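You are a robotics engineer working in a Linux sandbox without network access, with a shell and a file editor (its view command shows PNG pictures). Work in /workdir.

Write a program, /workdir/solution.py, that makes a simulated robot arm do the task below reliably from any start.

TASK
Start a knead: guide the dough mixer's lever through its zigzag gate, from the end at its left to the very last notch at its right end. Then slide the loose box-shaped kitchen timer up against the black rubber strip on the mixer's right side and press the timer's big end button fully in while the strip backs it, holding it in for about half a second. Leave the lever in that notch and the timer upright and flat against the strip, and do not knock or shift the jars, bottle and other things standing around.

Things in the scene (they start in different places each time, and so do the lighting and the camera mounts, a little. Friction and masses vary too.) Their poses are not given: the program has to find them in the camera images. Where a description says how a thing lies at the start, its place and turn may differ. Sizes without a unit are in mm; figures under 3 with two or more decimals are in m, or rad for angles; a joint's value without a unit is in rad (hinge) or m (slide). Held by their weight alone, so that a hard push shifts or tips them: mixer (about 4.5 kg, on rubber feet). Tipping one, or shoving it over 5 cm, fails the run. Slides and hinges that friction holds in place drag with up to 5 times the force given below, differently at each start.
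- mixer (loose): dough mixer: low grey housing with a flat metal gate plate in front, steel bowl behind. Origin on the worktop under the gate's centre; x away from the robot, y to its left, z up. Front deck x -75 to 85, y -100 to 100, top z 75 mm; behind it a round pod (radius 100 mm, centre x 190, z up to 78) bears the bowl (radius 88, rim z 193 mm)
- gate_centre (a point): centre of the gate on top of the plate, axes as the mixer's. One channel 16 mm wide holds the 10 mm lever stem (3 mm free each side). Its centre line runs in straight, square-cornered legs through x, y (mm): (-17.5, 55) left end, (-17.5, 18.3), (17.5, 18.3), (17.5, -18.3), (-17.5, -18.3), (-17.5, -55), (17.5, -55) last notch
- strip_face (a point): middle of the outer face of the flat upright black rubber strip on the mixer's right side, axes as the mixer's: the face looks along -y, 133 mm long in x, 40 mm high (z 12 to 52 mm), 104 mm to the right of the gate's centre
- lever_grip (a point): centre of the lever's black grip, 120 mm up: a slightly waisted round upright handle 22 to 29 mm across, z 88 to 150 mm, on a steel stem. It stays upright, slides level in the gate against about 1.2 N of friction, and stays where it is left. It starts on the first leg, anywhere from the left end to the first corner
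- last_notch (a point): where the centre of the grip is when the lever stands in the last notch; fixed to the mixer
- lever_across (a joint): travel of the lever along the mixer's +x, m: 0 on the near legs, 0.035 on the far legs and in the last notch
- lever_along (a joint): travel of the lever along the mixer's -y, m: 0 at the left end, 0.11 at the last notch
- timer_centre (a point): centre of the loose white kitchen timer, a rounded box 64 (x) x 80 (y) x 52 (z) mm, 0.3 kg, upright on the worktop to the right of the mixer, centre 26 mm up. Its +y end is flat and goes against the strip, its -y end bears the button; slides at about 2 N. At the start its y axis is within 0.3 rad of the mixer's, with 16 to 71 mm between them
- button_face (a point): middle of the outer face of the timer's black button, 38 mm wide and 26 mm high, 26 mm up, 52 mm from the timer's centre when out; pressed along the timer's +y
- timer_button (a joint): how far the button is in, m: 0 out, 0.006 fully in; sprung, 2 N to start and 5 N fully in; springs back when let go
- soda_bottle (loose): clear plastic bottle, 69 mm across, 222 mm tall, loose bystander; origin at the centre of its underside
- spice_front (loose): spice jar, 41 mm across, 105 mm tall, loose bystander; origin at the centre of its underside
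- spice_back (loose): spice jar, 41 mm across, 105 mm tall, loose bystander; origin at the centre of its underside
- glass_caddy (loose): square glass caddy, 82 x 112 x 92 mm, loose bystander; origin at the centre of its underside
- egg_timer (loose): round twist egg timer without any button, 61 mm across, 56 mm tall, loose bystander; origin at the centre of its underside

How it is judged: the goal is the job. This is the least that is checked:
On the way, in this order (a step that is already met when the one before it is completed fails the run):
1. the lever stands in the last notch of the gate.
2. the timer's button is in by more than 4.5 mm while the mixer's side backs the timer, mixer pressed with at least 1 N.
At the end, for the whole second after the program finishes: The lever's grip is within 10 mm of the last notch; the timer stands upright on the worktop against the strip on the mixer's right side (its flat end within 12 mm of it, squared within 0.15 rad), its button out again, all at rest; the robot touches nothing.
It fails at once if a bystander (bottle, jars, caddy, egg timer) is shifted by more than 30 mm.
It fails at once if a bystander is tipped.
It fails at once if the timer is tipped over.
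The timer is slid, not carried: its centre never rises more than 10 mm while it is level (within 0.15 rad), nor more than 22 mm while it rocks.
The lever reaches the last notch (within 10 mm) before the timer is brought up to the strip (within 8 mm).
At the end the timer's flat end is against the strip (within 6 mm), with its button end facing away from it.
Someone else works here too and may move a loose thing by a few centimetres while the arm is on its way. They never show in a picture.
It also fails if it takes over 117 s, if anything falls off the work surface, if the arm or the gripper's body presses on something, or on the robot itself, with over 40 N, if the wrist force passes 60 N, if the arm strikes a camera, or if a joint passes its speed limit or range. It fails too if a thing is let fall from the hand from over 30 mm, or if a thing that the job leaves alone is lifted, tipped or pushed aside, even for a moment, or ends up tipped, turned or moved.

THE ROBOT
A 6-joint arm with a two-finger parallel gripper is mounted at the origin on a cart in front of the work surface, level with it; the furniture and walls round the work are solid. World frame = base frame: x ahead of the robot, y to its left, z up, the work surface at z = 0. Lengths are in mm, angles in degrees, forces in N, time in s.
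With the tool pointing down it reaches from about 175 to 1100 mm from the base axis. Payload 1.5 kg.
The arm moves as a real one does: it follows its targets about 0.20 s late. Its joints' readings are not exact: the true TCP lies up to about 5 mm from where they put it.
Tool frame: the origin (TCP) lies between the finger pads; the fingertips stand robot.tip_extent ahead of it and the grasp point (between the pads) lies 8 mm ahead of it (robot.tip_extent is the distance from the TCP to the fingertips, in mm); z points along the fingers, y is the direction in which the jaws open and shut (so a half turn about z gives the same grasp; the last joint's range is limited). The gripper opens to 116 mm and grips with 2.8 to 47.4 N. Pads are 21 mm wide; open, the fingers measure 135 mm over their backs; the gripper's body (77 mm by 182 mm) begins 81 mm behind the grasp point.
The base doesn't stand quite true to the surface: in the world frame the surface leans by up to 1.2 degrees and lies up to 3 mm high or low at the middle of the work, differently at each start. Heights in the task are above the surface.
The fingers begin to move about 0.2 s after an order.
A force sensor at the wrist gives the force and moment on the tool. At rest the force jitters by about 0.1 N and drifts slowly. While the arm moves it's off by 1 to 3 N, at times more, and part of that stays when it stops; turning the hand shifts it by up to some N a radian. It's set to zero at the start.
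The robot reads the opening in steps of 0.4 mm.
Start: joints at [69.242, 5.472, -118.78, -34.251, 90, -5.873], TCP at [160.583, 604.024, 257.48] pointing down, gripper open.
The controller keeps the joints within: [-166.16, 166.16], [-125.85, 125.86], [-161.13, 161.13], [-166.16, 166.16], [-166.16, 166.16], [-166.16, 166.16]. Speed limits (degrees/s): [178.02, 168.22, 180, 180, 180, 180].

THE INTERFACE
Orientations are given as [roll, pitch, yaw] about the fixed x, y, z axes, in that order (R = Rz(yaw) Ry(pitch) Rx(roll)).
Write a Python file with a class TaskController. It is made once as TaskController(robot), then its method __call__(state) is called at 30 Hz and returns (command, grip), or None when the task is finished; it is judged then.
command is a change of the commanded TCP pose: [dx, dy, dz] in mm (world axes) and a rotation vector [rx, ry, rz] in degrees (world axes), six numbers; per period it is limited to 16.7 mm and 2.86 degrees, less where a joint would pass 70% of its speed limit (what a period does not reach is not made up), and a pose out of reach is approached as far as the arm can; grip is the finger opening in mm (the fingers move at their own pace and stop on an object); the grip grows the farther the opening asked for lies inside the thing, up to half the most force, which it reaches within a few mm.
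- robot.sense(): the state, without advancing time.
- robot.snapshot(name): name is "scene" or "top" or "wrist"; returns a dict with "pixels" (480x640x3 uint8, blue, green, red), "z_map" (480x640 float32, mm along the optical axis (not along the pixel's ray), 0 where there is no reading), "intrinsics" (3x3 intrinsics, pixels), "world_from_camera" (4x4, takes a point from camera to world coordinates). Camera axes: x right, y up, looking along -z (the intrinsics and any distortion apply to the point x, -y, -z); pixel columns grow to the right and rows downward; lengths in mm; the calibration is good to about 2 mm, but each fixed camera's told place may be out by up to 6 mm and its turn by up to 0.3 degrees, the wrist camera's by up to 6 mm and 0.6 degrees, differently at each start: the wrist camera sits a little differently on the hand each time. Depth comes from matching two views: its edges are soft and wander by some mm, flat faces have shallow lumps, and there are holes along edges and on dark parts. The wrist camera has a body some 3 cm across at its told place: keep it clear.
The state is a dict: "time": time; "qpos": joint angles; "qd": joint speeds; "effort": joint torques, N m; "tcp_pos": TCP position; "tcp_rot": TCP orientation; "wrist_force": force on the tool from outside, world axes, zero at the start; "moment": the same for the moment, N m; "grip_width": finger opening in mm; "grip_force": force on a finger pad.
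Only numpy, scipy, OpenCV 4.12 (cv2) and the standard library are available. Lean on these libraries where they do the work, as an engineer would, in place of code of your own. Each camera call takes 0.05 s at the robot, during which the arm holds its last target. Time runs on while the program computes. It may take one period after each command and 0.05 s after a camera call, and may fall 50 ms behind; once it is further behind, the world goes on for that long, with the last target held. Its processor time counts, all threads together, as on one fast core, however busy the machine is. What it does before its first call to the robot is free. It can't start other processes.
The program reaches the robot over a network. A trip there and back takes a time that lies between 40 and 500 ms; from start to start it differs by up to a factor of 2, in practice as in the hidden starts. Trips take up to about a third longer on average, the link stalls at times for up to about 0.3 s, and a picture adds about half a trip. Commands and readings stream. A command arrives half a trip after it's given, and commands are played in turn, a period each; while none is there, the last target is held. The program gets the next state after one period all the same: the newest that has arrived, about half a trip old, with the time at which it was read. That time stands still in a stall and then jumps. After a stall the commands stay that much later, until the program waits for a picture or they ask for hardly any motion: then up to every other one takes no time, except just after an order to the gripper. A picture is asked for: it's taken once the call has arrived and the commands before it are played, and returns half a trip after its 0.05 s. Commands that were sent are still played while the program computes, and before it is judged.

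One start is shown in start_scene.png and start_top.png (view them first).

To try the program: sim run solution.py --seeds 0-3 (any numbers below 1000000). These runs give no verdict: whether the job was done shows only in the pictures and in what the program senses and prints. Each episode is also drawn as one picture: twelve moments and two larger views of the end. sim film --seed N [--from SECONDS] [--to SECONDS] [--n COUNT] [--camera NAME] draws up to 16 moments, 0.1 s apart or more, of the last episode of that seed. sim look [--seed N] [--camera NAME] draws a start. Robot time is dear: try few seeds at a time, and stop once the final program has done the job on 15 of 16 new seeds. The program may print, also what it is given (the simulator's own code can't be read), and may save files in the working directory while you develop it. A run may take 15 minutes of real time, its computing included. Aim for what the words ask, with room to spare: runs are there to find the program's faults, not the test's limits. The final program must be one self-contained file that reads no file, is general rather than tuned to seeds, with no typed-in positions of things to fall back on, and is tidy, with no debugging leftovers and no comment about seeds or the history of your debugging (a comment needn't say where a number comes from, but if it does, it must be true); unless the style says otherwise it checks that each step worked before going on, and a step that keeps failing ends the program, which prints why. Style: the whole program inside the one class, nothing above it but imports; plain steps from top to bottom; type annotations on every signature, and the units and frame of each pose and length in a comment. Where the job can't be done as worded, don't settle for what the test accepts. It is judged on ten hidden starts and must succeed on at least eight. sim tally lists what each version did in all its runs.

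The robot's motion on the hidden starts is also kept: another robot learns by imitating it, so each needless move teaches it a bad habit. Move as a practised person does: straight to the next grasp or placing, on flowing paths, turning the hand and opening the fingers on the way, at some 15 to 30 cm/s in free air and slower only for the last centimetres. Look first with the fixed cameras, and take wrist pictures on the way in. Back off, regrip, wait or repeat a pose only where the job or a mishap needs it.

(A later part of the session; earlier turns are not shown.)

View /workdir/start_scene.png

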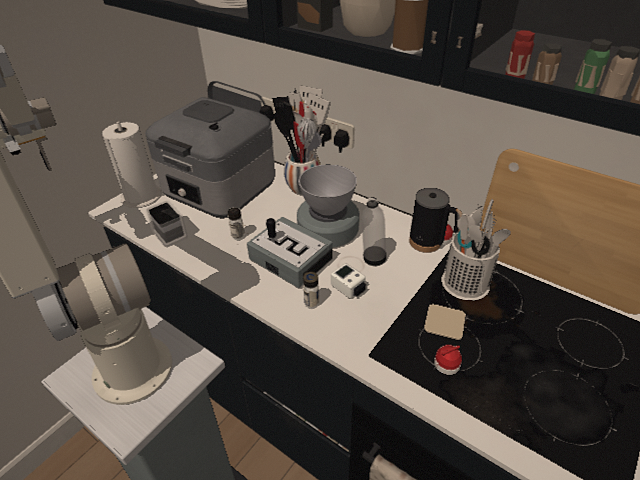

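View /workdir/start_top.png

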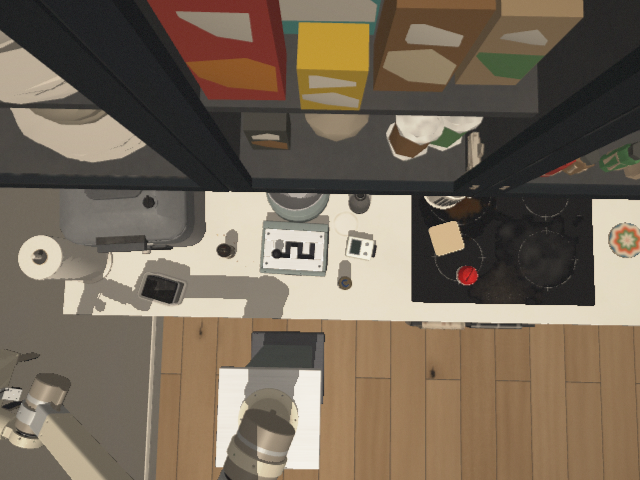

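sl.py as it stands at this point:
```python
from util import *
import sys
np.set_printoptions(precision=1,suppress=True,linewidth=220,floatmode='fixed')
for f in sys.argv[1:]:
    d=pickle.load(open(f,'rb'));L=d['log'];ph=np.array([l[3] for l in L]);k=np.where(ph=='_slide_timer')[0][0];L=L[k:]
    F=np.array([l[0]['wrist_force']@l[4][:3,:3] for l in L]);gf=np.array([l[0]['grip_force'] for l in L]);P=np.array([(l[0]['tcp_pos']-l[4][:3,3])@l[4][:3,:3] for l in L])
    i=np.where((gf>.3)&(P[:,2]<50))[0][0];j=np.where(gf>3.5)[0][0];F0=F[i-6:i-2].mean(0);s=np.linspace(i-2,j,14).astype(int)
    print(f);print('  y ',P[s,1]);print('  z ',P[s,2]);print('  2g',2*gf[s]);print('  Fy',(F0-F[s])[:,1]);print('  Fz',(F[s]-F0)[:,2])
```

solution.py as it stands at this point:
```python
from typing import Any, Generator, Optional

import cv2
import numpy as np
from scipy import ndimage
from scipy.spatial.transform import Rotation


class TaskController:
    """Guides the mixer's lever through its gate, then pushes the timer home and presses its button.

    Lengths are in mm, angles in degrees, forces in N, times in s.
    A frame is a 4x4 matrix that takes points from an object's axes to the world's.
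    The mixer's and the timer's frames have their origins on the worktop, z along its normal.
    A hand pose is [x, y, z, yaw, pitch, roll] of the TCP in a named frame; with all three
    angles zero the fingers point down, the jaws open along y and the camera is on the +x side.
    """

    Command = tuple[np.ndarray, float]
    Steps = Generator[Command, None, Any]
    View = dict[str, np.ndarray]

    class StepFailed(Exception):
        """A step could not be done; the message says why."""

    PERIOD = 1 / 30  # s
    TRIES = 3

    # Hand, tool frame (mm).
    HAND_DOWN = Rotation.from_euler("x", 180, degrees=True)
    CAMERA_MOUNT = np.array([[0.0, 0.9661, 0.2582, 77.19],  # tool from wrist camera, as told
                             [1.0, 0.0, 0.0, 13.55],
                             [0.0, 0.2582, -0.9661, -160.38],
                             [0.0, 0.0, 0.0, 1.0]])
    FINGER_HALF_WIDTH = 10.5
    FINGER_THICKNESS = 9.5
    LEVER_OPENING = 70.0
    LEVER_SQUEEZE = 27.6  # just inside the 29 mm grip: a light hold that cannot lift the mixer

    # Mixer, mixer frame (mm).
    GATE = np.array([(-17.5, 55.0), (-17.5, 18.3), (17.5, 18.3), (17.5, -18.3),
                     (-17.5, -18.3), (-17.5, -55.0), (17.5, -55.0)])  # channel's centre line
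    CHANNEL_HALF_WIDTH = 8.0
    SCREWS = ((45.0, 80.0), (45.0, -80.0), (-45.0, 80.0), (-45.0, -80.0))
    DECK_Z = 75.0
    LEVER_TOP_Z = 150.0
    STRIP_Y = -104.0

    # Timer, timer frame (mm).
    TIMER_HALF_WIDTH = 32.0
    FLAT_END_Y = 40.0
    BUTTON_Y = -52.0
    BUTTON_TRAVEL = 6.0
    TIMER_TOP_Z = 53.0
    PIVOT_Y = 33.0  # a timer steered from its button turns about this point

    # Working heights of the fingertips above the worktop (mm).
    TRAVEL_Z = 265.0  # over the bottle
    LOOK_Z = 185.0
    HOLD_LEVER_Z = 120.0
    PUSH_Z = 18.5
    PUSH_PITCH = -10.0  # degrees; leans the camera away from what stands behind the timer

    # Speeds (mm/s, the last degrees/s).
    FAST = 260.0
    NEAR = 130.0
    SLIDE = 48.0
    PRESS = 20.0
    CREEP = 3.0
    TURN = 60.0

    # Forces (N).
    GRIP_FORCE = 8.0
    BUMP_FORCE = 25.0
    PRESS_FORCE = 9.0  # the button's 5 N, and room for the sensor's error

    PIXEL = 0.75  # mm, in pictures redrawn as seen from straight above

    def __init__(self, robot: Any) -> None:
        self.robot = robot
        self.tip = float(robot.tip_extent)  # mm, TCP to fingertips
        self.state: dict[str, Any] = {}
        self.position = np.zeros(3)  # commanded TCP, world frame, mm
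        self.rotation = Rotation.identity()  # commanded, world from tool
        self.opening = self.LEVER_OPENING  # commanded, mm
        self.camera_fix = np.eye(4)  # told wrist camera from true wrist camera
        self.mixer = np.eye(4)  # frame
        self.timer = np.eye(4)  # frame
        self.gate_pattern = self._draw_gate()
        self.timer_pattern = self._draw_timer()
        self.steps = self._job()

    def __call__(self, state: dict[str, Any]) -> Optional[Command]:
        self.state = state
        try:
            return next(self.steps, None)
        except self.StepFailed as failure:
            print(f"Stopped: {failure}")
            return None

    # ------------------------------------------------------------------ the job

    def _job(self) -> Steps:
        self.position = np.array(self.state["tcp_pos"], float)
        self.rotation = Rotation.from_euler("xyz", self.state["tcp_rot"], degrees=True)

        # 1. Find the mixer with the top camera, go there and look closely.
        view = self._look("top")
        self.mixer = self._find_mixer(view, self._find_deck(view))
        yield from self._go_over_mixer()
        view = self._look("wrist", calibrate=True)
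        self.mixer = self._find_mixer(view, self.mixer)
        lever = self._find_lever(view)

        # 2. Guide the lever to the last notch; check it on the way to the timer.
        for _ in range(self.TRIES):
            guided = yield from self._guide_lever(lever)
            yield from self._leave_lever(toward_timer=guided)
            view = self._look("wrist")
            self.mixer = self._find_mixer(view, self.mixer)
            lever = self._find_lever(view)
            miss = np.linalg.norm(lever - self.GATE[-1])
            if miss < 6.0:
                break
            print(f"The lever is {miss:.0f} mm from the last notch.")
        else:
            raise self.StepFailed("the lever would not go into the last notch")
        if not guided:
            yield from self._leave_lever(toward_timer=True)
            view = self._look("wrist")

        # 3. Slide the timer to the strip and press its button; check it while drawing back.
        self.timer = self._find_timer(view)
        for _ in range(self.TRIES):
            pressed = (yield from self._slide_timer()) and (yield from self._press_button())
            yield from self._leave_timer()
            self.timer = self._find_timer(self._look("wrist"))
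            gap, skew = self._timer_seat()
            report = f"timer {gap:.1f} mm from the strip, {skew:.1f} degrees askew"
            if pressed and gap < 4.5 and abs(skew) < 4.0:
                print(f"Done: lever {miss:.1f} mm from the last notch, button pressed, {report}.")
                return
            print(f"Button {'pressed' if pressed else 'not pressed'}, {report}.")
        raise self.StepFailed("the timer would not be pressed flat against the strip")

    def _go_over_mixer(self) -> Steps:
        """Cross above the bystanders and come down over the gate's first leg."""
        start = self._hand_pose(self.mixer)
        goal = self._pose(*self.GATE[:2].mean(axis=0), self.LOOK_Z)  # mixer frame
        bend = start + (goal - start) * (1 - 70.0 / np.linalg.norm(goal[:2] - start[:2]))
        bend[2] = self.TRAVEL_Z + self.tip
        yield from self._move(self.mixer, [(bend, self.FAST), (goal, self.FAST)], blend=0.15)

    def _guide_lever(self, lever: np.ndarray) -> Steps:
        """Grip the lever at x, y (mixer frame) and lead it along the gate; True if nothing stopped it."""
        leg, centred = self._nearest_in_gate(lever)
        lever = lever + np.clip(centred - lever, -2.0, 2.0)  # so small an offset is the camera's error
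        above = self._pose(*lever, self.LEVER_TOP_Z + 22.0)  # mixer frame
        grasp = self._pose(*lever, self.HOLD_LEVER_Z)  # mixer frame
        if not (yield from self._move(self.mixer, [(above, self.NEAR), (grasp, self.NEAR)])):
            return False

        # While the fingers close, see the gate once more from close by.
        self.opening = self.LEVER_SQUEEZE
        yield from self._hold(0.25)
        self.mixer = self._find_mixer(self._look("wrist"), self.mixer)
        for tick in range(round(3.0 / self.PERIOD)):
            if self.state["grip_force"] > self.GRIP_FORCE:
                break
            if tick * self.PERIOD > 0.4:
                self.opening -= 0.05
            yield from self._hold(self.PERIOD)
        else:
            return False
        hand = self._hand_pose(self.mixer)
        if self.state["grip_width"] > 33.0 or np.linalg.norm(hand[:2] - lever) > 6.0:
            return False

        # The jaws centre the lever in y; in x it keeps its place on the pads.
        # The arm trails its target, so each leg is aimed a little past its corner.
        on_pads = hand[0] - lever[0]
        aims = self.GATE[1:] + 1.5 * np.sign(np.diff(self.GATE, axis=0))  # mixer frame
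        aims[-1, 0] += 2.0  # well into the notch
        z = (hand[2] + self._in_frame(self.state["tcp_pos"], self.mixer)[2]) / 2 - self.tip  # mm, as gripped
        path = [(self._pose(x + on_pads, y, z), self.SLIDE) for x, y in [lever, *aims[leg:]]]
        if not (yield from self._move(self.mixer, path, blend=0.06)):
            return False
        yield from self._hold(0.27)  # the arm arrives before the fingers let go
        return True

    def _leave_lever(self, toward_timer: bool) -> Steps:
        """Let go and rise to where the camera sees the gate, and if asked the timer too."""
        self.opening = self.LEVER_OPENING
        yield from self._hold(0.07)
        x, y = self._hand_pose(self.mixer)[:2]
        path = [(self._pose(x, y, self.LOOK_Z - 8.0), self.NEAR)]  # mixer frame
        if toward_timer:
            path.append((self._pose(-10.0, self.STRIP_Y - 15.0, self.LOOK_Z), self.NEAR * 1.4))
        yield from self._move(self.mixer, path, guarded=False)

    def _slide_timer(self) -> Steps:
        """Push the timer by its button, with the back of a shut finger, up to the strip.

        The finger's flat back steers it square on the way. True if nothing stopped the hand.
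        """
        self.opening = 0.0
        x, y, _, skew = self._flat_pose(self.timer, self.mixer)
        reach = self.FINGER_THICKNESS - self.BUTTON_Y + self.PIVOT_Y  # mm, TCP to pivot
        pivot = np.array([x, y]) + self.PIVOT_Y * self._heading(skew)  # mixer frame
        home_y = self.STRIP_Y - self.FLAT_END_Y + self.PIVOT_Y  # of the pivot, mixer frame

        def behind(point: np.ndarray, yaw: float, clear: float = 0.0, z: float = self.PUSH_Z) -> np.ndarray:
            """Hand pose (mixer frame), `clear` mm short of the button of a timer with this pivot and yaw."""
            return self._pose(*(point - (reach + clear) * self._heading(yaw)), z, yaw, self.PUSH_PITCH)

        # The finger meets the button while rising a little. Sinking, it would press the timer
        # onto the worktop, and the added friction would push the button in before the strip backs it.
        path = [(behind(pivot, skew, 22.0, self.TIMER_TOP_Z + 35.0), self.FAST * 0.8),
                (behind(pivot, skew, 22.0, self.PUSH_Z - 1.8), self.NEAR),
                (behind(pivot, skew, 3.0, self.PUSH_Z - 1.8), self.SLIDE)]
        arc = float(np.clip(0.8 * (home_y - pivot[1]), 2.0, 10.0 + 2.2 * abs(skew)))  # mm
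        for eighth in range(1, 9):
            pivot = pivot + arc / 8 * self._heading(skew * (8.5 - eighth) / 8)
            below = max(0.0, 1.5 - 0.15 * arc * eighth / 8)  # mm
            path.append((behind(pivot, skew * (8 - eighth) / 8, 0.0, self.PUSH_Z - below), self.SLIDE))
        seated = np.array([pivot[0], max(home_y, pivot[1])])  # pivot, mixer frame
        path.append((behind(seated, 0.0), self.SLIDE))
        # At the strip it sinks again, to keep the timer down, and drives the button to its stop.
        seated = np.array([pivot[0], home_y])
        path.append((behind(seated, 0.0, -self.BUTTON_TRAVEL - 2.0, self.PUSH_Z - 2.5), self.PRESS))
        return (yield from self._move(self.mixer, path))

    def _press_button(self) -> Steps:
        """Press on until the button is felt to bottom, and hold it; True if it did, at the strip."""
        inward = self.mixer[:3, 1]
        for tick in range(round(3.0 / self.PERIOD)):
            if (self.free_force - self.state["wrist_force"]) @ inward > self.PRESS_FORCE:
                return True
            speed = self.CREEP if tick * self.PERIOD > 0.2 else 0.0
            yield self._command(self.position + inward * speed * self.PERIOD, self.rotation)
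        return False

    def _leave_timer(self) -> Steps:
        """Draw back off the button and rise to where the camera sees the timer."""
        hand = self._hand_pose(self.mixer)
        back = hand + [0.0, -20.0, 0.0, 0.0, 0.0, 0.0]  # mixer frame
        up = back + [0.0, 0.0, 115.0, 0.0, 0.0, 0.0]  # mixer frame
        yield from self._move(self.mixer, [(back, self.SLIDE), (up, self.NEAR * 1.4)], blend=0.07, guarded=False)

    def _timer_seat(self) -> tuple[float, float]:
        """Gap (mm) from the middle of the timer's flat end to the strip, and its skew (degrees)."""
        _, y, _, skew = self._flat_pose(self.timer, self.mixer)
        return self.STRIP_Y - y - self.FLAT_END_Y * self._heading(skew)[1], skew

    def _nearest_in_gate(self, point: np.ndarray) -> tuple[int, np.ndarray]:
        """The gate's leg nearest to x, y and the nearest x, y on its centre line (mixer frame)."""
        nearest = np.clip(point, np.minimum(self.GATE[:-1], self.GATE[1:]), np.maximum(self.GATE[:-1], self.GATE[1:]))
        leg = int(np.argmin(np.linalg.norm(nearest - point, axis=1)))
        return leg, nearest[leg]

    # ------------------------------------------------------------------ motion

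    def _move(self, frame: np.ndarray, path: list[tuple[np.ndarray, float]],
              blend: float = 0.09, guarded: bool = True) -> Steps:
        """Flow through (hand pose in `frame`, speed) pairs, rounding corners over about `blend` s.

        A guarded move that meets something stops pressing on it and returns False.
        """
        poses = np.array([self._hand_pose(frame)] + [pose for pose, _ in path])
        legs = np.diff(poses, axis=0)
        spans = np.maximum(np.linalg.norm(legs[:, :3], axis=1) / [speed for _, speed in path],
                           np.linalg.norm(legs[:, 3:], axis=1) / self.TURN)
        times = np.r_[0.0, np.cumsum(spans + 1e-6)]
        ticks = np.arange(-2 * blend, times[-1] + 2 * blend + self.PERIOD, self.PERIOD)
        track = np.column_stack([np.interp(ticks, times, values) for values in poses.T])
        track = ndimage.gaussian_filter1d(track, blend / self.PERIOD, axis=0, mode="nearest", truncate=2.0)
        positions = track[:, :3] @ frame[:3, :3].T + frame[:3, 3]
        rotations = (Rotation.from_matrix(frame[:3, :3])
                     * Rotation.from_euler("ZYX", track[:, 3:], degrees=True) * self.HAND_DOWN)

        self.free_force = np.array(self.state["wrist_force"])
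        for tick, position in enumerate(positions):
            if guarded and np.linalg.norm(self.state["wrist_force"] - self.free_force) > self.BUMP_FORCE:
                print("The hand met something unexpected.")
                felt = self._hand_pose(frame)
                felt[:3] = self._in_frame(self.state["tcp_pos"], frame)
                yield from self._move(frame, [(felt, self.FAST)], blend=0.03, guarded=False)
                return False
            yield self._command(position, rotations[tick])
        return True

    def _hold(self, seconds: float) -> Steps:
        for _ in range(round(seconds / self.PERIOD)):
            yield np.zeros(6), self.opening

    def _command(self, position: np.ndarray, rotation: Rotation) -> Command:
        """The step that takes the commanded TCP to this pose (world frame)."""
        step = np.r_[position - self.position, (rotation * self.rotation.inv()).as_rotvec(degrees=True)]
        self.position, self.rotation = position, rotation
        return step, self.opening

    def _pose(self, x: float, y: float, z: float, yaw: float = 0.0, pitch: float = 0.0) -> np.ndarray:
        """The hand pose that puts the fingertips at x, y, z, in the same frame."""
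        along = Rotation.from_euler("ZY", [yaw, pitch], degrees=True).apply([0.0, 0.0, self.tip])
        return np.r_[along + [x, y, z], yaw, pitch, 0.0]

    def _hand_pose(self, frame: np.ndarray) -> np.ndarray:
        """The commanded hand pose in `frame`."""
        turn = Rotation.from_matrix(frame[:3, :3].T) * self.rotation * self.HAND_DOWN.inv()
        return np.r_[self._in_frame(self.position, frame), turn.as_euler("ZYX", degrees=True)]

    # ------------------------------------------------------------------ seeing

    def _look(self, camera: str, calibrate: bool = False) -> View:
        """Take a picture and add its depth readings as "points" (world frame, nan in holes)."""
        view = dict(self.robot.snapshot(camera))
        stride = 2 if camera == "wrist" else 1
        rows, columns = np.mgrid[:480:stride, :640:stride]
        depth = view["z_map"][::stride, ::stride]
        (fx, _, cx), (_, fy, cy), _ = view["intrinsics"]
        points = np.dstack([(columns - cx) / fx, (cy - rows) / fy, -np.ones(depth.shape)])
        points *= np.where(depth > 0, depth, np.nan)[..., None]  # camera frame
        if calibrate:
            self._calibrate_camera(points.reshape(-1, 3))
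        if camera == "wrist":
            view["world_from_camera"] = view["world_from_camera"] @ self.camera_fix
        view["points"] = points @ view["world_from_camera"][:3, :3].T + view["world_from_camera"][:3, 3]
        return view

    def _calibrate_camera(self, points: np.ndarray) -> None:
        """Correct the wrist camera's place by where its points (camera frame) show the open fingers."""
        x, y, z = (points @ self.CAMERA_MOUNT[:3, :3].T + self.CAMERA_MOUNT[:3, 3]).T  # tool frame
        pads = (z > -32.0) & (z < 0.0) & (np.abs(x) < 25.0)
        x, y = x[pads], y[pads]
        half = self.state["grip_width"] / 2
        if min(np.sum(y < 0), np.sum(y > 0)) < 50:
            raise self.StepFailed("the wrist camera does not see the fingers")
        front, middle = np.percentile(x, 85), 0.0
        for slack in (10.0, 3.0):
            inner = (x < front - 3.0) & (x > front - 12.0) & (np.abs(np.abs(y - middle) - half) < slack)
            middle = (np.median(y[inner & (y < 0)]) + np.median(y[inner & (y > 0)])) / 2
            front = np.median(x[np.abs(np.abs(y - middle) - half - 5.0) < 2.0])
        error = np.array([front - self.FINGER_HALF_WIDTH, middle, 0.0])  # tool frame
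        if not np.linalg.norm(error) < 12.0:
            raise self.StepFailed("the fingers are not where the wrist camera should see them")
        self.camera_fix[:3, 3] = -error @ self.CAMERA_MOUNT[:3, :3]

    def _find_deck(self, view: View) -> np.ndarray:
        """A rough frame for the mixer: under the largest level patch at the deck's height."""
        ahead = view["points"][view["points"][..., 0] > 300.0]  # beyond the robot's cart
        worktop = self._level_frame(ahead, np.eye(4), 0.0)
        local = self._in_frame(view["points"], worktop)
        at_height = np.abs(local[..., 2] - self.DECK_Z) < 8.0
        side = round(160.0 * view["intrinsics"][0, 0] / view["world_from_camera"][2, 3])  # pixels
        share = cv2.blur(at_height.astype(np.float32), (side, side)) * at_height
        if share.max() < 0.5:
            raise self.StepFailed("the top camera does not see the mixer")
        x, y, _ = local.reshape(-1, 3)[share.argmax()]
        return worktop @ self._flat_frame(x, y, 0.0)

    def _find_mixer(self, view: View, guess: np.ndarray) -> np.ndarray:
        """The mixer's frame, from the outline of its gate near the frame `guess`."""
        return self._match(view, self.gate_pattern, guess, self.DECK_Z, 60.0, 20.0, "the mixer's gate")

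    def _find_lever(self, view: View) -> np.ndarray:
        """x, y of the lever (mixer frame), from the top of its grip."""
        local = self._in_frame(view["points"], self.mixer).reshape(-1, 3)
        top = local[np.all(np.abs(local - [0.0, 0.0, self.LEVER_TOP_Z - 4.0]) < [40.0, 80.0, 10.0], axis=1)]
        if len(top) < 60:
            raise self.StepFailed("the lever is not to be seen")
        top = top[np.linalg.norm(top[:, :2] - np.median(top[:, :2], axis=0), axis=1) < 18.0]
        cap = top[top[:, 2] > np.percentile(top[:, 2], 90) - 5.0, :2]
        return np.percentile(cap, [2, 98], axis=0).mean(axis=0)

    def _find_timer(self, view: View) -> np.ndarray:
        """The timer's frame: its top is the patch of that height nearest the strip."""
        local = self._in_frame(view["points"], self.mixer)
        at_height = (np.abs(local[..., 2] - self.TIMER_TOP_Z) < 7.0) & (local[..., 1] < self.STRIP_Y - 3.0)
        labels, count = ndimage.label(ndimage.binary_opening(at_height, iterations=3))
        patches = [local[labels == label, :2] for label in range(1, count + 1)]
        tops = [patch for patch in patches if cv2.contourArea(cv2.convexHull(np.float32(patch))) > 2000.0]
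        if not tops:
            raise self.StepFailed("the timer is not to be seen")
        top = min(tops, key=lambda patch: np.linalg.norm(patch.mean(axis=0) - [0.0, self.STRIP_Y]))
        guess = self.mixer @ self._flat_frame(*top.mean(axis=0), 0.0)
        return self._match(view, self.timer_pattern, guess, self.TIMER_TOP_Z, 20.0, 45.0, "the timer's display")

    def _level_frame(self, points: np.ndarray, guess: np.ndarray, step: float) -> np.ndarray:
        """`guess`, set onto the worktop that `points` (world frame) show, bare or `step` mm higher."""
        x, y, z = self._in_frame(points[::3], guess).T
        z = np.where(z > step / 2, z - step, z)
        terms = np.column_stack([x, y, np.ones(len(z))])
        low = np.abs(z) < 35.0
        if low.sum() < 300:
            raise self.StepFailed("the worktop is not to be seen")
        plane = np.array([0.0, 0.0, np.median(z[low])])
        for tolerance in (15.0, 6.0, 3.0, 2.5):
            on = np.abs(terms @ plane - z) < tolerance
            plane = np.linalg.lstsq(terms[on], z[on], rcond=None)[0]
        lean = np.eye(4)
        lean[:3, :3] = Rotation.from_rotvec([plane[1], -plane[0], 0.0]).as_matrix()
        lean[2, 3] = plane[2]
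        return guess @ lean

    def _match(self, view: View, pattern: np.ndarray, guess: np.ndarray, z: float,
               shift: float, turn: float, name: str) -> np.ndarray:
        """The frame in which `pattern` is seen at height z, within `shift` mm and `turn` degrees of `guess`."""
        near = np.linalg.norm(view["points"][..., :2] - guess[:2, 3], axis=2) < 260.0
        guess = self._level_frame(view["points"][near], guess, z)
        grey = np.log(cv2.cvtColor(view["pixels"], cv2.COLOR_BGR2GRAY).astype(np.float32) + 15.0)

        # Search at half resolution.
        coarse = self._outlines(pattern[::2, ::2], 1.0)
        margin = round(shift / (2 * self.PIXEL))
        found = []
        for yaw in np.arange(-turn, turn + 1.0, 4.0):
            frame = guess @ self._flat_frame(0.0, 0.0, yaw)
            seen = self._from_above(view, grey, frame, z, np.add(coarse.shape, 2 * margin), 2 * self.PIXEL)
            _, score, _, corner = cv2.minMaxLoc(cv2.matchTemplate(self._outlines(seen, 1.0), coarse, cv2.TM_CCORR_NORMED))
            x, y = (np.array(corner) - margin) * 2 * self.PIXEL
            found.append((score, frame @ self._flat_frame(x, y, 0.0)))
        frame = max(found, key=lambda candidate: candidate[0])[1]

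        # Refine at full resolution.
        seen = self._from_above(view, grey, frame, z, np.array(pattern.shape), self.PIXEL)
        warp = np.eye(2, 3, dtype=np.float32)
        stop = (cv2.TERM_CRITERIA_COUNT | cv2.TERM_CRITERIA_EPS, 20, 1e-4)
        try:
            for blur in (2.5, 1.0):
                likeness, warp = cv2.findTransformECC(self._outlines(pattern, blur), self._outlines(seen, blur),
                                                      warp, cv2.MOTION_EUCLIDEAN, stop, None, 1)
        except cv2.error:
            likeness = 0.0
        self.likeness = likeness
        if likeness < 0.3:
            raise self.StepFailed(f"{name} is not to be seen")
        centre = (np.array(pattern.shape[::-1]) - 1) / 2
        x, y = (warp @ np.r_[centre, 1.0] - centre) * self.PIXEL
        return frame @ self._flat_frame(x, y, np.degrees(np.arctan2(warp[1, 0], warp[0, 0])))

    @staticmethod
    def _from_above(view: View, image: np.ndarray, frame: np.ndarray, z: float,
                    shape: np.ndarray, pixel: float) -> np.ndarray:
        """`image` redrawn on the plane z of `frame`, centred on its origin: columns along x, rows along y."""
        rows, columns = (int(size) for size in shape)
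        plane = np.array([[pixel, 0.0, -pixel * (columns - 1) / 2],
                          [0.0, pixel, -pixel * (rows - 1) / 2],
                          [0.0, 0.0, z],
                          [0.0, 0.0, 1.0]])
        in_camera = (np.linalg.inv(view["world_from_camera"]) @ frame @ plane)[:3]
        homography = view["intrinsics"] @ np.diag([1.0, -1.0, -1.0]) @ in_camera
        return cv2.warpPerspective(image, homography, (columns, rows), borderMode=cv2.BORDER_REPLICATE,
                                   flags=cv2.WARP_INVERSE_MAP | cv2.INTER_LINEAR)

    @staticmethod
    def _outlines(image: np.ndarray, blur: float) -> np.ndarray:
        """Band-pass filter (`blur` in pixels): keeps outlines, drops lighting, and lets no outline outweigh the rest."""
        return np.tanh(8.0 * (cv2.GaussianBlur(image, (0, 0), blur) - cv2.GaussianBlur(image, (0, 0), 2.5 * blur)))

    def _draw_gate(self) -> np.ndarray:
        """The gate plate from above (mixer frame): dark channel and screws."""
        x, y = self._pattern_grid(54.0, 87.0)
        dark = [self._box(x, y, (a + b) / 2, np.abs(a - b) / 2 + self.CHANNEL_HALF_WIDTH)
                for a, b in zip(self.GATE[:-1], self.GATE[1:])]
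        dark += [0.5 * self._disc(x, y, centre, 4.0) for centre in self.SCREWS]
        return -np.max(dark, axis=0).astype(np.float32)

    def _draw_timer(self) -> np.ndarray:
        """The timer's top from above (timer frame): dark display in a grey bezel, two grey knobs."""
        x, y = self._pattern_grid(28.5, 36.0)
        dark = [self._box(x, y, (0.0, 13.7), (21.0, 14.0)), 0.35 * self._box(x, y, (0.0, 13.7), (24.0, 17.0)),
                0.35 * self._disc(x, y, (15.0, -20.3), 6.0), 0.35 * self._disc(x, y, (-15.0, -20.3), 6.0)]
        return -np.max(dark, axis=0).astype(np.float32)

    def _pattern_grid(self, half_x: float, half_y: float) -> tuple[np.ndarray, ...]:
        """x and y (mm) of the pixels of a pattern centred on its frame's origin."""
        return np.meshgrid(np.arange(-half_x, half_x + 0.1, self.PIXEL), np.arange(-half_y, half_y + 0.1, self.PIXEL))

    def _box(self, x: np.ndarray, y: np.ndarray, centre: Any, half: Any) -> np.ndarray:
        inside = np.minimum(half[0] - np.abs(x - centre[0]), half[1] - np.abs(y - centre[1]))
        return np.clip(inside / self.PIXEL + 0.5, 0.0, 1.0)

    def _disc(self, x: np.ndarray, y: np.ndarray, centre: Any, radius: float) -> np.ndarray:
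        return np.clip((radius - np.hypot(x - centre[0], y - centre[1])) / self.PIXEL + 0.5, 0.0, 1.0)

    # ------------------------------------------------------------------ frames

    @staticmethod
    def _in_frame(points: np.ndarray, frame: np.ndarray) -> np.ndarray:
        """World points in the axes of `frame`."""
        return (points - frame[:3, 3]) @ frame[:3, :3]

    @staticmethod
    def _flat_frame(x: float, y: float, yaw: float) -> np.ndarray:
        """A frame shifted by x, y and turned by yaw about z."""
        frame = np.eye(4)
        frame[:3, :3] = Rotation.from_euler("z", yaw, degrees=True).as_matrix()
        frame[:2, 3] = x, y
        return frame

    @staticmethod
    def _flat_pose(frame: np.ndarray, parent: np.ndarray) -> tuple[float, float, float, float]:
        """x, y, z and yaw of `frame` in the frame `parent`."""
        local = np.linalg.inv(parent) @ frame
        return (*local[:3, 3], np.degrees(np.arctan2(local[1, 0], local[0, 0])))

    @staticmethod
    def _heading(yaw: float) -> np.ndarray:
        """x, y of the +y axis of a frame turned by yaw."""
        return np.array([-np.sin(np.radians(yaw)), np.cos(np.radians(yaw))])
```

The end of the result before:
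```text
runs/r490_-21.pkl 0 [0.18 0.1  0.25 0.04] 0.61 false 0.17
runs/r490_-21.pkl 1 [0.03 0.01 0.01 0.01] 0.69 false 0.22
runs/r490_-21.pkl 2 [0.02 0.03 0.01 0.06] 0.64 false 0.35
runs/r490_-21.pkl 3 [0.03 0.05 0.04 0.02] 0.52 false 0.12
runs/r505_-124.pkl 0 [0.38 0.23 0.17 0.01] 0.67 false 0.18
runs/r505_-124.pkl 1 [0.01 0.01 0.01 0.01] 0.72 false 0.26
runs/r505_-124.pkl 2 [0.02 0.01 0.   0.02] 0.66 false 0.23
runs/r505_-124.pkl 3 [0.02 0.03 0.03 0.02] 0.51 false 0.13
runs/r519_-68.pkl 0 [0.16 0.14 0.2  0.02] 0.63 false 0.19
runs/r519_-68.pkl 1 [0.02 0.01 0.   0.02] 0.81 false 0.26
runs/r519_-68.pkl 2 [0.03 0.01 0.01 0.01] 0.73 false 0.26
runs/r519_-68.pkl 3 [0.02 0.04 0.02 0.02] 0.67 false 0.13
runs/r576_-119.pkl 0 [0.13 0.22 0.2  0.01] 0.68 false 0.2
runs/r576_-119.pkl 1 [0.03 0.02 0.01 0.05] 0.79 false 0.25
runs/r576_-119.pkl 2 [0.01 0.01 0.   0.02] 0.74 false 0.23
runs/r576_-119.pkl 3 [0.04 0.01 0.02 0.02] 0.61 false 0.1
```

```bash
cd /workdir; python3 - <<'E'
s=open('solution.py').read()
def rep(a,b,n=1):
    global s
    assert s.count(a)==n,a
    s=s.replace(a,b)
rep("        self.likeness = likeness\n","")
rep("likeness < 0.3","likeness < 0.25")
rep("""        self.camera_fix = np.eye(4)  # told wrist camera from true wrist camera
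        self.mixer = np.eye(4)  # frame
        self.timer = np.eye(4)  # frame
""","""        self.free_force = np.zeros(3)  # wrist force when the last move began, world axes, N
        self.camera_fix = np.eye(4)  # told wrist camera from true wrist camera, mm
        self.mixer = np.eye(4)  # world from mixer, mm
        self.timer = np.eye(4)  # world from timer, mm
""")
a=s.index("    def _slide_timer");b=s.index("    def _press_button")
s=s[:a]+'''    def _slide_timer(self) -> Steps:
        """Push the timer by its button, with the back of a shut finger, up to the strip and on.

        The finger's flat back steers it square on the way. True if nothing stopped the hand.
        """
        self.opening = 0.0
        x, y, _, skew = self._flat_pose(self.timer, self.mixer)
        pivot = np.array([x, y]) + self.PIVOT_Y * self._heading(skew)  # mm, mixer frame
        home_y = self.STRIP_Y - self.FLAT_END_Y + self.PIVOT_Y  # mm, mixer frame: the pivot at the strip

        # Come down behind the button and close in on it.
        path = [(self._behind_button(pivot, skew, 22.0, self.TIMER_TOP_Z + 35.0), self.BRISK),
                (self._behind_button(pivot, skew, 22.0, self.PUSH_Z), self.NEAR),
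                (self._behind_button(pivot, skew, 3.0, self.PUSH_Z), self.SLIDE)]

        # Square it along an arc. The finger rises a hair: if it sank it would press the timer onto
        # the worktop, and the added friction would push the button in before the strip backs it.
        arc = float(np.clip(0.8 * (home_y - pivot[1]), 2.0, 10.0 + 2.2 * abs(skew)))  # mm
        for eighth in range(1, 9):
            pivot = pivot + arc / 8 * self._heading(skew * (8.5 - eighth) / 8)
            z = self.PUSH_Z + min(1.8, 0.3 + 0.15 * arc * eighth / 8)  # mm, mixer frame
            path.append((self._behind_button(pivot, skew * (8 - eighth) / 8, 0.0, z), self.SLIDE))

        # Straight on to the strip; there sink again to keep the timer down, and drive the button in.
        home = np.array([pivot[0], home_y])  # mm, mixer frame
        path.append((self._behind_button(np.maximum(home, pivot), 0.0, 0.0, z), self.SLIDE))
        path.append((self._behind_button(home, 0.0, -self.BUTTON_TRAVEL - 2.0, self.PUSH_Z - 0.7), self.PRESS))
        return (yield from self._move(self.mixer, path))

'''+s[b:]
rep('''    def _timer_seat(''','''    def _behind_button(self, pivot: np.ndarray, yaw: float, clear: float, z: float) -> np.ndarray:
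        """Hand pose `clear` mm short of the button of a timer with this pivot and yaw (mixer frame)."""
        reach = self.PIVOT_Y - self.BUTTON_Y + self.FINGER_THICKNESS + clear  # mm
        return self._pose(*(pivot - reach * self._heading(yaw)), z, yaw, self.PUSH_PITCH)

    def _timer_seat(''')
rep("PUSH_Z = 18.5","PUSH_Z = 16.7")
rep("    NEAR = 130.0\n","    BRISK = 195.0\n    NEAR = 130.0\n")
rep("self.NEAR * 1.4","self.BRISK",2)
rep('''"""Press on until the button is felt to bottom, and hold it; True if it did, at the strip."""
        inward = self.mixer[:3, 1]
''','''"""Press on until the button is felt to bottom; True if it did.

        The link's and the arm's delays keep it in for a good half second before the hand draws back.
        """
        inward = self.mixer[:3, 1]  # world axes
''')
rep("""        found = []
""","""        scores, frames = [], []
""")
rep("""            found.append((score, frame @ self._flat_frame(x, y, 0.0)))
        frame = max(found, key=lambda candidate: candidate[0])[1]
""","""            scores.append(score)
            frames.append(frame @ self._flat_frame(x, y, 0.0))
        frame = frames[np.argmax(scores)]
""")
rep("""            _, score, _, corner = cv2.minMaxLoc(cv2.matchTemplate(self._outlines(seen, 1.0), coarse, cv2.TM_CCORR_NORMED))
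            x, y = (np.array(corner) - margin) * 2 * self.PIXEL
""","""            fit = cv2.matchTemplate(self._outlines(seen, 1.0), coarse, cv2.TM_CCORR_NORMED)
            _, score, _, corner = cv2.minMaxLoc(fit)
            x, y = (np.array(corner) - margin) * 2 * self.PIXEL  # mm, in `frame`
""")
rep("""        tops = [patch for patch in patches if cv2.contourArea(cv2.convexHull(np.float32(patch))) > 2000.0]
        if not tops:""","""        centres = np.array([patch.mean(axis=0) for patch in patches  # mm, mixer frame
                            if cv2.contourArea(cv2.convexHull(np.float32(patch))) > 2000.0])
        if not len(centres):""")
rep("""        top = min(tops, key=lambda patch: np.linalg.norm(patch.mean(axis=0) - [0.0, self.STRIP_Y]))
        guess = self.mixer @ self._flat_frame(*top.mean(axis=0), 0.0)
""","""        x, y = centres[np.argmin(np.linalg.norm(centres - [0.0, self.STRIP_Y], axis=1))]
        guess = self.mixer @ self._flat_frame(x, y, 0.0)
""")
rep("""        start = self._hand_pose(self.mixer)
""","""        start = self._hand_pose(self.mixer)  # mixer frame
""")
rep("""start[:2]))
        bend[2]""","""start[:2]))  # mixer frame
        bend[2]""")
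rep("""        lever = self._find_lever(view)

        # 2.""","""        lever = self._find_lever(view)  # mm, mixer frame

        # 2.""")
rep("self.GATE[-1])\n","self.GATE[-1])  # mm\n")
rep("gap, skew = self._timer_seat()","gap, skew = self._timer_seat()  # mm, degrees")
rep("""        hand = self._hand_pose(self.mixer)
""","""        hand = self._hand_pose(self.mixer)  # mixer frame
""",2)
rep("on_pads = hand[0] - lever[0]","on_pads = hand[0] - lever[0]  # mm, along the mixer's x")
rep("self._hand_pose(self.mixer)[:2]","self._hand_pose(self.mixer)[:2]  # mm, mixer frame")
rep("""        for tick in range(round(3.0 / self.PERIOD)):
            if self.state["grip_force"]""","""
        # Tighten if need be; make sure it is the lever that is held, and that the mixer has not moved.
        for tick in range(round(3.0 / self.PERIOD)):
            if self.state["grip_force"]""")
rep("self.opening -= 0.05","self.opening -= 0.05  # mm")
rep("  # just inside the 29 mm grip: a light hold that cannot lift the mixer","  # just inside the lever's 29 mm grip: a light hold")
rep("# mm, as gripped","# mm, mixer frame")
rep("+ frame[:3, 3]\n","+ frame[:3, 3]  # mm, world frame\n")
rep("felt = self._hand_pose(frame)","felt = self._hand_pose(frame)  # in `frame`: where the arm really is")
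rep("""        x, y = (warp @ np.r_[centre, 1.0] - centre) * self.PIXEL""","""        x, y = (warp @ np.r_[centre, 1.0] - centre) * self.PIXEL  # mm, in `frame`""")
rep("""half: Any) -> np.ndarray:
""","""half: Any) -> np.ndarray:
        \"\"\"Share of each pixel inside a rectangle (mm, the pattern's frame).\"\"\"
""")
rep("""radius: float) -> np.ndarray:
""","""radius: float) -> np.ndarray:
        \"\"\"Share of each pixel inside a circle (mm, the pattern's frame).\"\"\"
""")
rep("""        return np.tanh(8.0 * (cv2.GaussianBlur(image, (0, 0), blur) - cv2.GaussianBlur(image, (0, 0), 2.5 * blur)))""","""        band = cv2.GaussianBlur(image, (0, 0), blur) - cv2.GaussianBlur(image, (0, 0), 2.5 * blur)
        return np.tanh(8.0 * band)""")
rep("""        nearest = np.clip(point, np.minimum(self.GATE[:-1], self.GATE[1:]), np.maximum(self.GATE[:-1], self.GATE[1:]))
""","""        starts, ends = self.GATE[:-1], self.GATE[1:]
        nearest = np.clip(point, np.minimum(starts, ends), np.maximum(starts, ends))
""")
rep("""        local = self._in_frame(view["points"], self.mixer).reshape(-1, 3)
""","""        local = self._in_frame(view["points"], self.mixer).reshape(-1, 3)  # mm, mixer frame
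""")
rep("""        local = self._in_frame(view["points"], self.mixer)
""","""        local = self._in_frame(view["points"], self.mixer)  # mm, mixer frame
""")
rep("""        local = self._in_frame(view["points"], worktop)
""","""        local = self._in_frame(view["points"], worktop)  # mm, worktop frame
""")
rep("self._in_frame(points[::3], guess).T","self._in_frame(points[::3], guess).T  # mm, in `guess`")
rep("""    def _hold(self, seconds: float) -> Steps:
""","""    def _hold(self, seconds: float) -> Steps:
        \"\"\"Keep the hand's target for this long.\"\"\"
""")
open('solution.py','w').write(s)
E
sed -n 75,235p solution.py; awk 'length>120' solution.py
cat > mis_tail.py <<'E'
Base2=TaskController
class TaskController(Base2):
    nl=0;nt=0
    def _find_lever(s,v):
        l=super()._find_lever(v);s.nl+=1
        return l+[-32,0] if s.nl==1 else l
    def _find_timer(s,v):
        t=super()._find_timer(v);s.nt+=1
        return t@s._flat_frame(9,-4,-8) if s.nt==1 else t
E
rm runs/*; cat solution.py dbg_tail.py > dbg.py; cat dbg.py mis_tail.py > mis.py; sim run mis.py --seeds 8; sim run dbg.py --seeds 9,13 | grep -v -e drawn -e moved; python3 summ.py runs/*; python3 sl.py runs/*
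```

```text
    BUMP_FORCE = 25.0
    PRESS_FORCE = 9.0  # the button's 5 N, and room for the sensor's error

    PIXEL = 0.75  # mm, in pictures redrawn as seen from straight above

    def __init__(self, robot: Any) -> None:
        self.robot = robot
        self.tip = float(robot.tip_extent)  # mm, TCP to fingertips
        self.state: dict[str, Any] = {}
        self.position = np.zeros(3)  # commanded TCP, world frame, mm
        self.rotation = Rotation.identity()  # commanded, world from tool
        self.opening = self.LEVER_OPENING  # commanded, mm
        self.free_force = np.zeros(3)  # wrist force when the last move began, world axes, N
        self.camera_fix = np.eye(4)  # told wrist camera from true wrist camera, mm
        self.mixer = np.eye(4)  # world from mixer, mm
        self.timer = np.eye(4)  # world from timer, mm
        self.gate_pattern = self._draw_gate()
        self.timer_pattern = self._draw_timer()
        self.steps = self._job()

    def __call__(self, state: dict[str, Any]) -> Optional[Command]:
        self.state = state
        try:
            return next(self.steps, None)
        except self.StepFailed as failure:
            print(f"Stopped: {failure}")
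            return None

    # ------------------------------------------------------------------ the job

    def _job(self) -> Steps:
        self.position = np.array(self.state["tcp_pos"], float)
        self.rotation = Rotation.from_euler("xyz", self.state["tcp_rot"], degrees=True)

        # 1. Find the mixer with the top camera, go there and look closely.
        view = self._look("top")
        self.mixer = self._find_mixer(view, self._find_deck(view))
        yield from self._go_over_mixer()
        view = self._look("wrist", calibrate=True)
        self.mixer = self._find_mixer(view, self.mixer)
        lever = self._find_lever(view)  # mm, mixer frame

        # 2. Guide the lever to the last notch; check it on the way to the timer.
        for _ in range(self.TRIES):
            guided = yield from self._guide_lever(lever)
            yield from self._leave_lever(toward_timer=guided)
            view = self._look("wrist")
            self.mixer = self._find_mixer(view, self.mixer)
            lever = self._find_lever(view)
            miss = np.linalg.norm(lever - self.GATE[-1])  # mm
            if miss < 6.0:
                break
            print(f"The lever is {miss:.0f} mm from the last notch.")
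        else:
            raise self.StepFailed("the lever would not go into the last notch")
        if not guided:
            yield from self._leave_lever(toward_timer=True)
            view = self._look("wrist")

        # 3. Slide the timer to the strip and press its button; check it while drawing back.
        self.timer = self._find_timer(view)
        for _ in range(self.TRIES):
            pressed = (yield from self._slide_timer()) and (yield from self._press_button())
            yield from self._leave_timer()
            self.timer = self._find_timer(self._look("wrist"))
            gap, skew = self._timer_seat()  # mm, degrees
            report = f"timer {gap:.1f} mm from the strip, {skew:.1f} degrees askew"
            if pressed and gap < 4.5 and abs(skew) < 4.0:
                print(f"Done: lever {miss:.1f} mm from the last notch, button pressed, {report}.")
                return
            print(f"Button {'pressed' if pressed else 'not pressed'}, {report}.")
        raise self.StepFailed("the timer would not be pressed flat against the strip")

    def _go_over_mixer(self) -> Steps:
        """Cross above the bystanders and come down over the gate's first leg."""
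        start = self._hand_pose(self.mixer)  # mixer frame
        goal = self._pose(*self.GATE[:2].mean(axis=0), self.LOOK_Z)  # mixer frame
        bend = start + (goal - start) * (1 - 70.0 / np.linalg.norm(goal[:2] - start[:2]))  # mixer frame
        bend[2] = self.TRAVEL_Z + self.tip
        yield from self._move(self.mixer, [(bend, self.FAST), (goal, self.FAST)], blend=0.15)

    def _guide_lever(self, lever: np.ndarray) -> Steps:
        """Grip the lever at x, y (mixer frame) and lead it along the gate; True if nothing stopped it."""
        leg, centred = self._nearest_in_gate(lever)
        lever = lever + np.clip(centred - lever, -2.0, 2.0)  # so small an offset is the camera's error
        above = self._pose(*lever, self.LEVER_TOP_Z + 22.0)  # mixer frame
        grasp = self._pose(*lever, self.HOLD_LEVER_Z)  # mixer frame
        if not (yield from self._move(self.mixer, [(above, self.NEAR), (grasp, self.NEAR)])):
            return False

        # While the fingers close, see the gate once more from close by.
        self.opening = self.LEVER_SQUEEZE
        yield from self._hold(0.25)
        self.mixer = self._find_mixer(self._look("wrist"), self.mixer)

        # Tighten if need be; make sure it is the lever that is held, and that the mixer has not moved.
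        for tick in range(round(3.0 / self.PERIOD)):
            if self.state["grip_force"] > self.GRIP_FORCE:
                break
            if tick * self.PERIOD > 0.4:
                self.opening -= 0.05  # mm
            yield from self._hold(self.PERIOD)
        else:
            return False
        hand = self._hand_pose(self.mixer)  # mixer frame
        if self.state["grip_width"] > 33.0 or np.linalg.norm(hand[:2] - lever) > 6.0:
            return False

        # The jaws centre the lever in y; in x it keeps its place on the pads.
        # The arm trails its target, so each leg is aimed a little past its corner.
        on_pads = hand[0] - lever[0]  # mm, along the mixer's x
        aims = self.GATE[1:] + 1.5 * np.sign(np.diff(self.GATE, axis=0))  # mixer frame
        aims[-1, 0] += 2.0  # well into the notch
        z = (hand[2] + self._in_frame(self.state["tcp_pos"], self.mixer)[2]) / 2 - self.tip  # mm, mixer frame
        path = [(self._pose(x + on_pads, y, z), self.SLIDE) for x, y in [lever, *aims[leg:]]]
        if not (yield from self._move(self.mixer, path, blend=0.06)):
            return False
        yield from self._hold(0.27)  # the arm arrives before the fingers let go
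        return True

    def _leave_lever(self, toward_timer: bool) -> Steps:
        """Let go and rise to where the camera sees the gate, and if asked the timer too."""
        self.opening = self.LEVER_OPENING
        yield from self._hold(0.07)
        x, y = self._hand_pose(self.mixer)[:2]  # mm, mixer frame
        path = [(self._pose(x, y, self.LOOK_Z - 8.0), self.NEAR)]  # mixer frame
        if toward_timer:
            path.append((self._pose(-10.0, self.STRIP_Y - 15.0, self.LOOK_Z), self.BRISK))
        yield from self._move(self.mixer, path, guarded=False)

    def _slide_timer(self) -> Steps:
        """Push the timer by its button, with the back of a shut finger, up to the strip and on.

        The finger's flat back steers it square on the way. True if nothing stopped the hand.
        """
        self.opening = 0.0
        x, y, _, skew = self._flat_pose(self.timer, self.mixer)
        pivot = np.array([x, y]) + self.PIVOT_Y * self._heading(skew)  # mm, mixer frame
        home_y = self.STRIP_Y - self.FLAT_END_Y + self.PIVOT_Y  # mm, mixer frame: the pivot at the strip

        # Come down behind the button and close in on it.
        path = [(self._behind_button(pivot, skew, 22.0, self.TIMER_TOP_Z + 35.0), self.BRISK),
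                (self._behind_button(pivot, skew, 22.0, self.PUSH_Z), self.NEAR),
                (self._behind_button(pivot, skew, 3.0, self.PUSH_Z), self.SLIDE)]

        # Square it along an arc. The finger rises a hair: if it sank it would press the timer onto
        # the worktop, and the added friction would push the button in before the strip backs it.
        arc = float(np.clip(0.8 * (home_y - pivot[1]), 2.0, 10.0 + 2.2 * abs(skew)))  # mm
        for eighth in range(1, 9):
            pivot = pivot + arc / 8 * self._heading(skew * (8.5 - eighth) / 8)
            z = self.PUSH_Z + min(1.8, 0.3 + 0.15 * arc * eighth / 8)  # mm, mixer frame
            path.append((self._behind_button(pivot, skew * (8 - eighth) / 8, 0.0, z), self.SLIDE))

        # Straight on to the strip; there sink again to keep the timer down, and drive the button in.
        home = np.array([pivot[0], home_y])  # mm, mixer frame
        path.append((self._behind_button(np.maximum(home, pivot), 0.0, 0.0, z), self.SLIDE))
        path.append((self._behind_button(home, 0.0, -self.BUTTON_TRAVEL - 2.0, self.PUSH_Z - 0.7), self.PRESS))
        return (yield from self._move(self.mixer, path))

    def _press_button(self) -> Steps:
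        """Press on until the button is felt to bottom; True if it did.
        """Band-pass filter (`blur` in pixels): keeps outlines, drops lighting, and lets no outline outweigh the rest."""
seed 8: ran (25.47 s)
  peaks (forces smoothed over 0.04 s; joint_speed as a share of its limit): {'wrist_N': 20.66, 'joint_speed': 0.2}
  printed:
    0.0 mixer moved [ -1.9 -10.5  -1.5   3.8] 0
    3.3 mixer moved [ 1.4  0.9 -0.5 -0.8] 0
       lever [-16.3  24.4]
    5.1 mixer moved [ 0.9  0.  -0.3  0.1] 0
    9.3 mixer moved [-0.4 -0.1  0.1 -0. ] 0
       lever [-16.5  23.9]
    The lever is 86 mm from the last notch.
    11.0 mixer moved [ 0.   0.5 -0.1 -0.1] 0
    17.5 mixer moved [ 1.3 -0.3 -0.2  0.2] 0
       lever [ 18.9 -56.5]
    17.5 timer [  20.2 -191.     0.   -13.6] 0
    23.5 timer [  40.6 -144.8   -0.5    3.1] 0
    Done: lever 2.1 mm from the last notch, button pressed, timer 0.9 mm from the strip, 3.1 degrees askew.
    runs/r457_48.pkl
seed 8 drawn, picture: /workdir/pics/film_26_8.png
1 run
seed 9: ran (20.61 s)
  peaks (forces smoothed over 0.04 s; joint_speed as a share of its limit): {'wrist_N': 16.57, 'joint_speed': 0.19}
  printed:
       lever [-16.4  29.1]
       lever [ 17.7 -56.9]
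    12.1 timer [  28.7 -167.2   -0.   -16.2] 0
    18.3 timer [  39.6 -143.3   -0.5    0.2] 0
    Done: lever 1.9 mm from the last notch, button pressed, timer -0.7 mm from the strip, 0.2 degrees askew.
    runs/r519_-68.pkl
seed 13: ran (21.38 s)
  peaks (forces smoothed over 0.04 s; joint_speed as a share of its limit): {'wrist_N': 18.17, 'joint_speed': 0.21}
  printed:
       lever [-16.8  50.9]
       lever [ 17.4 -54.1]
    12.9 timer [  28.8 -179.4    0.1   14.3] 0
    19.0 timer [  19.  -146.2   -1.6   -0.3] 0
    Done: lever 0.9 mm from the last notch, button pressed, timer 2.2 mm from the strip, -0.3 degrees askew.
    runs/r505_-124.pkl
2 run
runs/r457_48.pkl T 23.5 grip 11.5 minclear 0.7 drag 3.2 Fmin [-2.1 -3.4  1.4] Fmax [ 3.7  3.5 19.8] end [ 20.1 -54.8]
    press peak 15.2 held 0.63 ymax -201.4 Fx -3.2 Fz range [-2.2 12.5] min tcp z 34.1
    timer at start [  20.9 -189.6    1.0  -13.8] at look [  20.2 -191.0    0.0  -13.6]
runs/r505_-124.pkl T 19.0 grip 11.5 minclear 0.9 drag 5.7 Fmin [-4.6  1.2  1.1] Fmax [ 5.0  5.1 17.6] end [ 18.5 -54.8]
    press peak 11.7 held 0.95 ymax -198.9 Fx -1.2 Fz range [-3.4  0.6] min tcp z 34.2
    timer at start [  28.1 -180.7    1.7   13.9] at look [  28.8 -179.4    0.1   14.3]
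runs/r519_-68.pkl T 18.3 grip 11.5 minclear 0.4 drag 5.3 Fmin [-4.8 -0.1  1.2] Fmax [ 4.8  4.5 15.8] end [ 17.7 -56.9]
    press peak 14.2 held 1.46 ymax -199.4 Fx -2.8 Fz range [-1.2 11.4] min tcp z 35.5
    timer at start [  29.2 -166.0   -0.4  -16.1] at look [  28.7 -167.2   -0.0  -16.2]
runs/r457_48.pkl
  y  [-252.7 -249.5 -249.5 -241.6 -239.7 -236.9 -232.6 -228.7 -223.5 -218.9 -213.4 -208.7 -205.0 -201.7]
  z  [38.0 38.8 38.8 38.6 38.5 38.2 38.3 38.3 38.3 38.4 38.4 38.4 38.2 38.2]
  2g [ 0.0  1.5  1.5  2.4  2.6  3.2  3.0  3.4  3.6  3.6  3.9  3.5  4.1 10.0]
  Fy [ 0.3  1.3  1.3  2.5  2.7  3.3  4.1  3.7  5.0  5.1  5.3  4.8  5.4 11.2]
  Fz [ 0.0 -1.1 -1.1  1.1  2.0  2.6  2.5  3.4  3.3  2.7  3.1  2.9  4.0  6.3]
runs/r505_-124.pkl
  y  [-243.0 -239.2 -235.5 -232.1 -229.5 -224.2 -220.7 -217.0 -210.9 -208.9 -203.6 -201.9 -200.8 -199.0]
  z  [34.2 35.3 36.9 37.7 37.8 38.0 37.9 37.9 37.8 37.8 37.4 37.3 37.2 37.0]
  2g [0.0 1.4 1.3 1.1 1.1 1.2 1.2 1.2 1.2 1.2 2.8 3.7 4.2 7.1]
  Fy [0.2 2.0 1.7 1.6 1.1 1.4 1.3 1.1 1.6 1.1 2.7 3.7 4.2 7.1]
  Fz [ 0.1 -0.6 -0.6 -0.8 -0.5 -0.8 -0.5 -0.8 -0.5 -0.6 -1.2 -1.1 -1.2 -1.7]
runs/r519_-68.pkl
  y  [-232.6 -224.8 -221.1 -217.6 -214.6 -210.7 -205.6 -204.3 -201.2 -199.8 -199.6 -199.6 -199.6 -199.5]
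  z  [37.7 37.8 38.0 38.8 38.9 38.8 38.4 38.3 37.6 37.5 37.5 37.5 37.5 37.5]
  2g [0.0 1.4 1.1 1.3 1.3 1.4 2.3 2.8 4.4 5.1 6.0 6.1 6.6 8.3]
  Fy [0.1 2.1 1.1 1.7 2.3 2.4 3.1 3.4 5.0 5.8 6.7 7.0 7.5 9.2]
  Fz [-0.3 -0.7 -0.6 -0.3 -0.7 -0.1 -0.7 -0.5  3.6  5.2  4.9  4.7  4.3  3.7]
```

```bash
cd /workdir; python3 - <<'E'
s=open('solution.py').read()
def rep(a,b,n=1):
    global s
    assert s.count(a)==n,a
    s=s.replace(a,b)
rep("-self.BUTTON_TRAVEL - 2.0, self.PUSH_Z - 0.7)","-self.BUTTON_TRAVEL - 2.5, self.PUSH_Z)")
rep("CREEP = 3.0","CREEP = 4.0")
rep("keeps outlines, drops lighting, and lets no outline outweigh the rest.","keeps outlines, strong and faint alike, and drops lighting.")
open('solution.py','w').write(s)
E
sim run solution.py --seeds 100-107
```

```text
seed 100: ran (19.51 s)
  peaks (forces smoothed over 0.04 s; joint_speed as a share of its limit): {'wrist_N': 17.63, 'joint_speed': 0.21}
  printed:
    Done: lever 2.8 mm from the last notch, button pressed, timer 0.8 mm from the strip, -0.2 degrees askew.
seed 101: ran (19.62 s, 0.05 s of it while the program computed)
  peaks (forces smoothed over 0.04 s; joint_speed as a share of its limit): {'wrist_N': 15.55, 'joint_speed': 0.19}
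  printed:
    Done: lever 1.8 mm from the last notch, button pressed, timer 3.0 mm from the strip, 0.1 degrees askew.
seed 102: ran (20.32 s, 0.05 s of it while the program computed)
  peaks (forces smoothed over 0.04 s; joint_speed as a share of its limit): {'wrist_N': 17.58, 'joint_speed': 0.2}
  printed:
    Done: lever 3.7 mm from the last notch, button pressed, timer 2.4 mm from the strip, 0.0 degrees askew.
seed 103: ran (19.86 s, 0.06 s of it while the program computed)
  peaks (forces smoothed over 0.04 s; joint_speed as a share of its limit): {'wrist_N': 22.25, 'joint_speed': 0.22}
  printed:
    Done: lever 1.1 mm from the last notch, button pressed, timer 1.5 mm from the strip, -0.9 degrees askew.
seed 104: ran (19.17 s)
  peaks (forces smoothed over 0.04 s; joint_speed as a share of its limit): {'wrist_N': 19.11, 'joint_speed': 0.22}
  printed:
    Done: lever 3.4 mm from the last notch, button pressed, timer 1.2 mm from the strip, -1.0 degrees askew.
seed 105: ran (19.07 s)
  peaks (forces smoothed over 0.04 s; joint_speed as a share of its limit): {'wrist_N': 18.32, 'joint_speed': 0.2}
  printed:
    Done: lever 2.9 mm from the last notch, button pressed, timer 0.8 mm from the strip, -0.7 degrees askew.
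seed 106: ran (19.15 s)
  peaks (forces smoothed over 0.04 s; joint_speed as a share of its limit): {'wrist_N': 22.61, 'joint_speed': 0.22}
  printed:
    Done: lever 1.1 mm from the last notch, button pressed, timer 1.6 mm from the strip, -1.2 degrees askew.
seed 107: ran (20.25 s, 0.05 s of it while the program computed)
  peaks (forces smoothed over 0.04 s; joint_speed as a share of its limit): {'wrist_N': 23.22, 'joint_speed': 0.22}
  printed:
    Done: lever 2.8 mm from the last notch, button pressed, timer 2.6 mm from the strip, 0.2 degrees askew.
seed 100 drawn, picture: /workdir/pics/film_36_100.png
seed 101 drawn, picture: /workdir/pics/film_36_101.png
seed 102 drawn, picture: /workdir/pics/film_36_102.png
seed 103 drawn, picture: /workdir/pics/film_36_103.png
seed 104 drawn, picture: /workdir/pics/film_36_104.png
seed 105 drawn, picture: /workdir/pics/film_36_105.png
seed 106 drawn, picture: /workdir/pics/film_36_106.png
seed 107 drawn, picture: /workdir/pics/film_36_107.png
8 run
```

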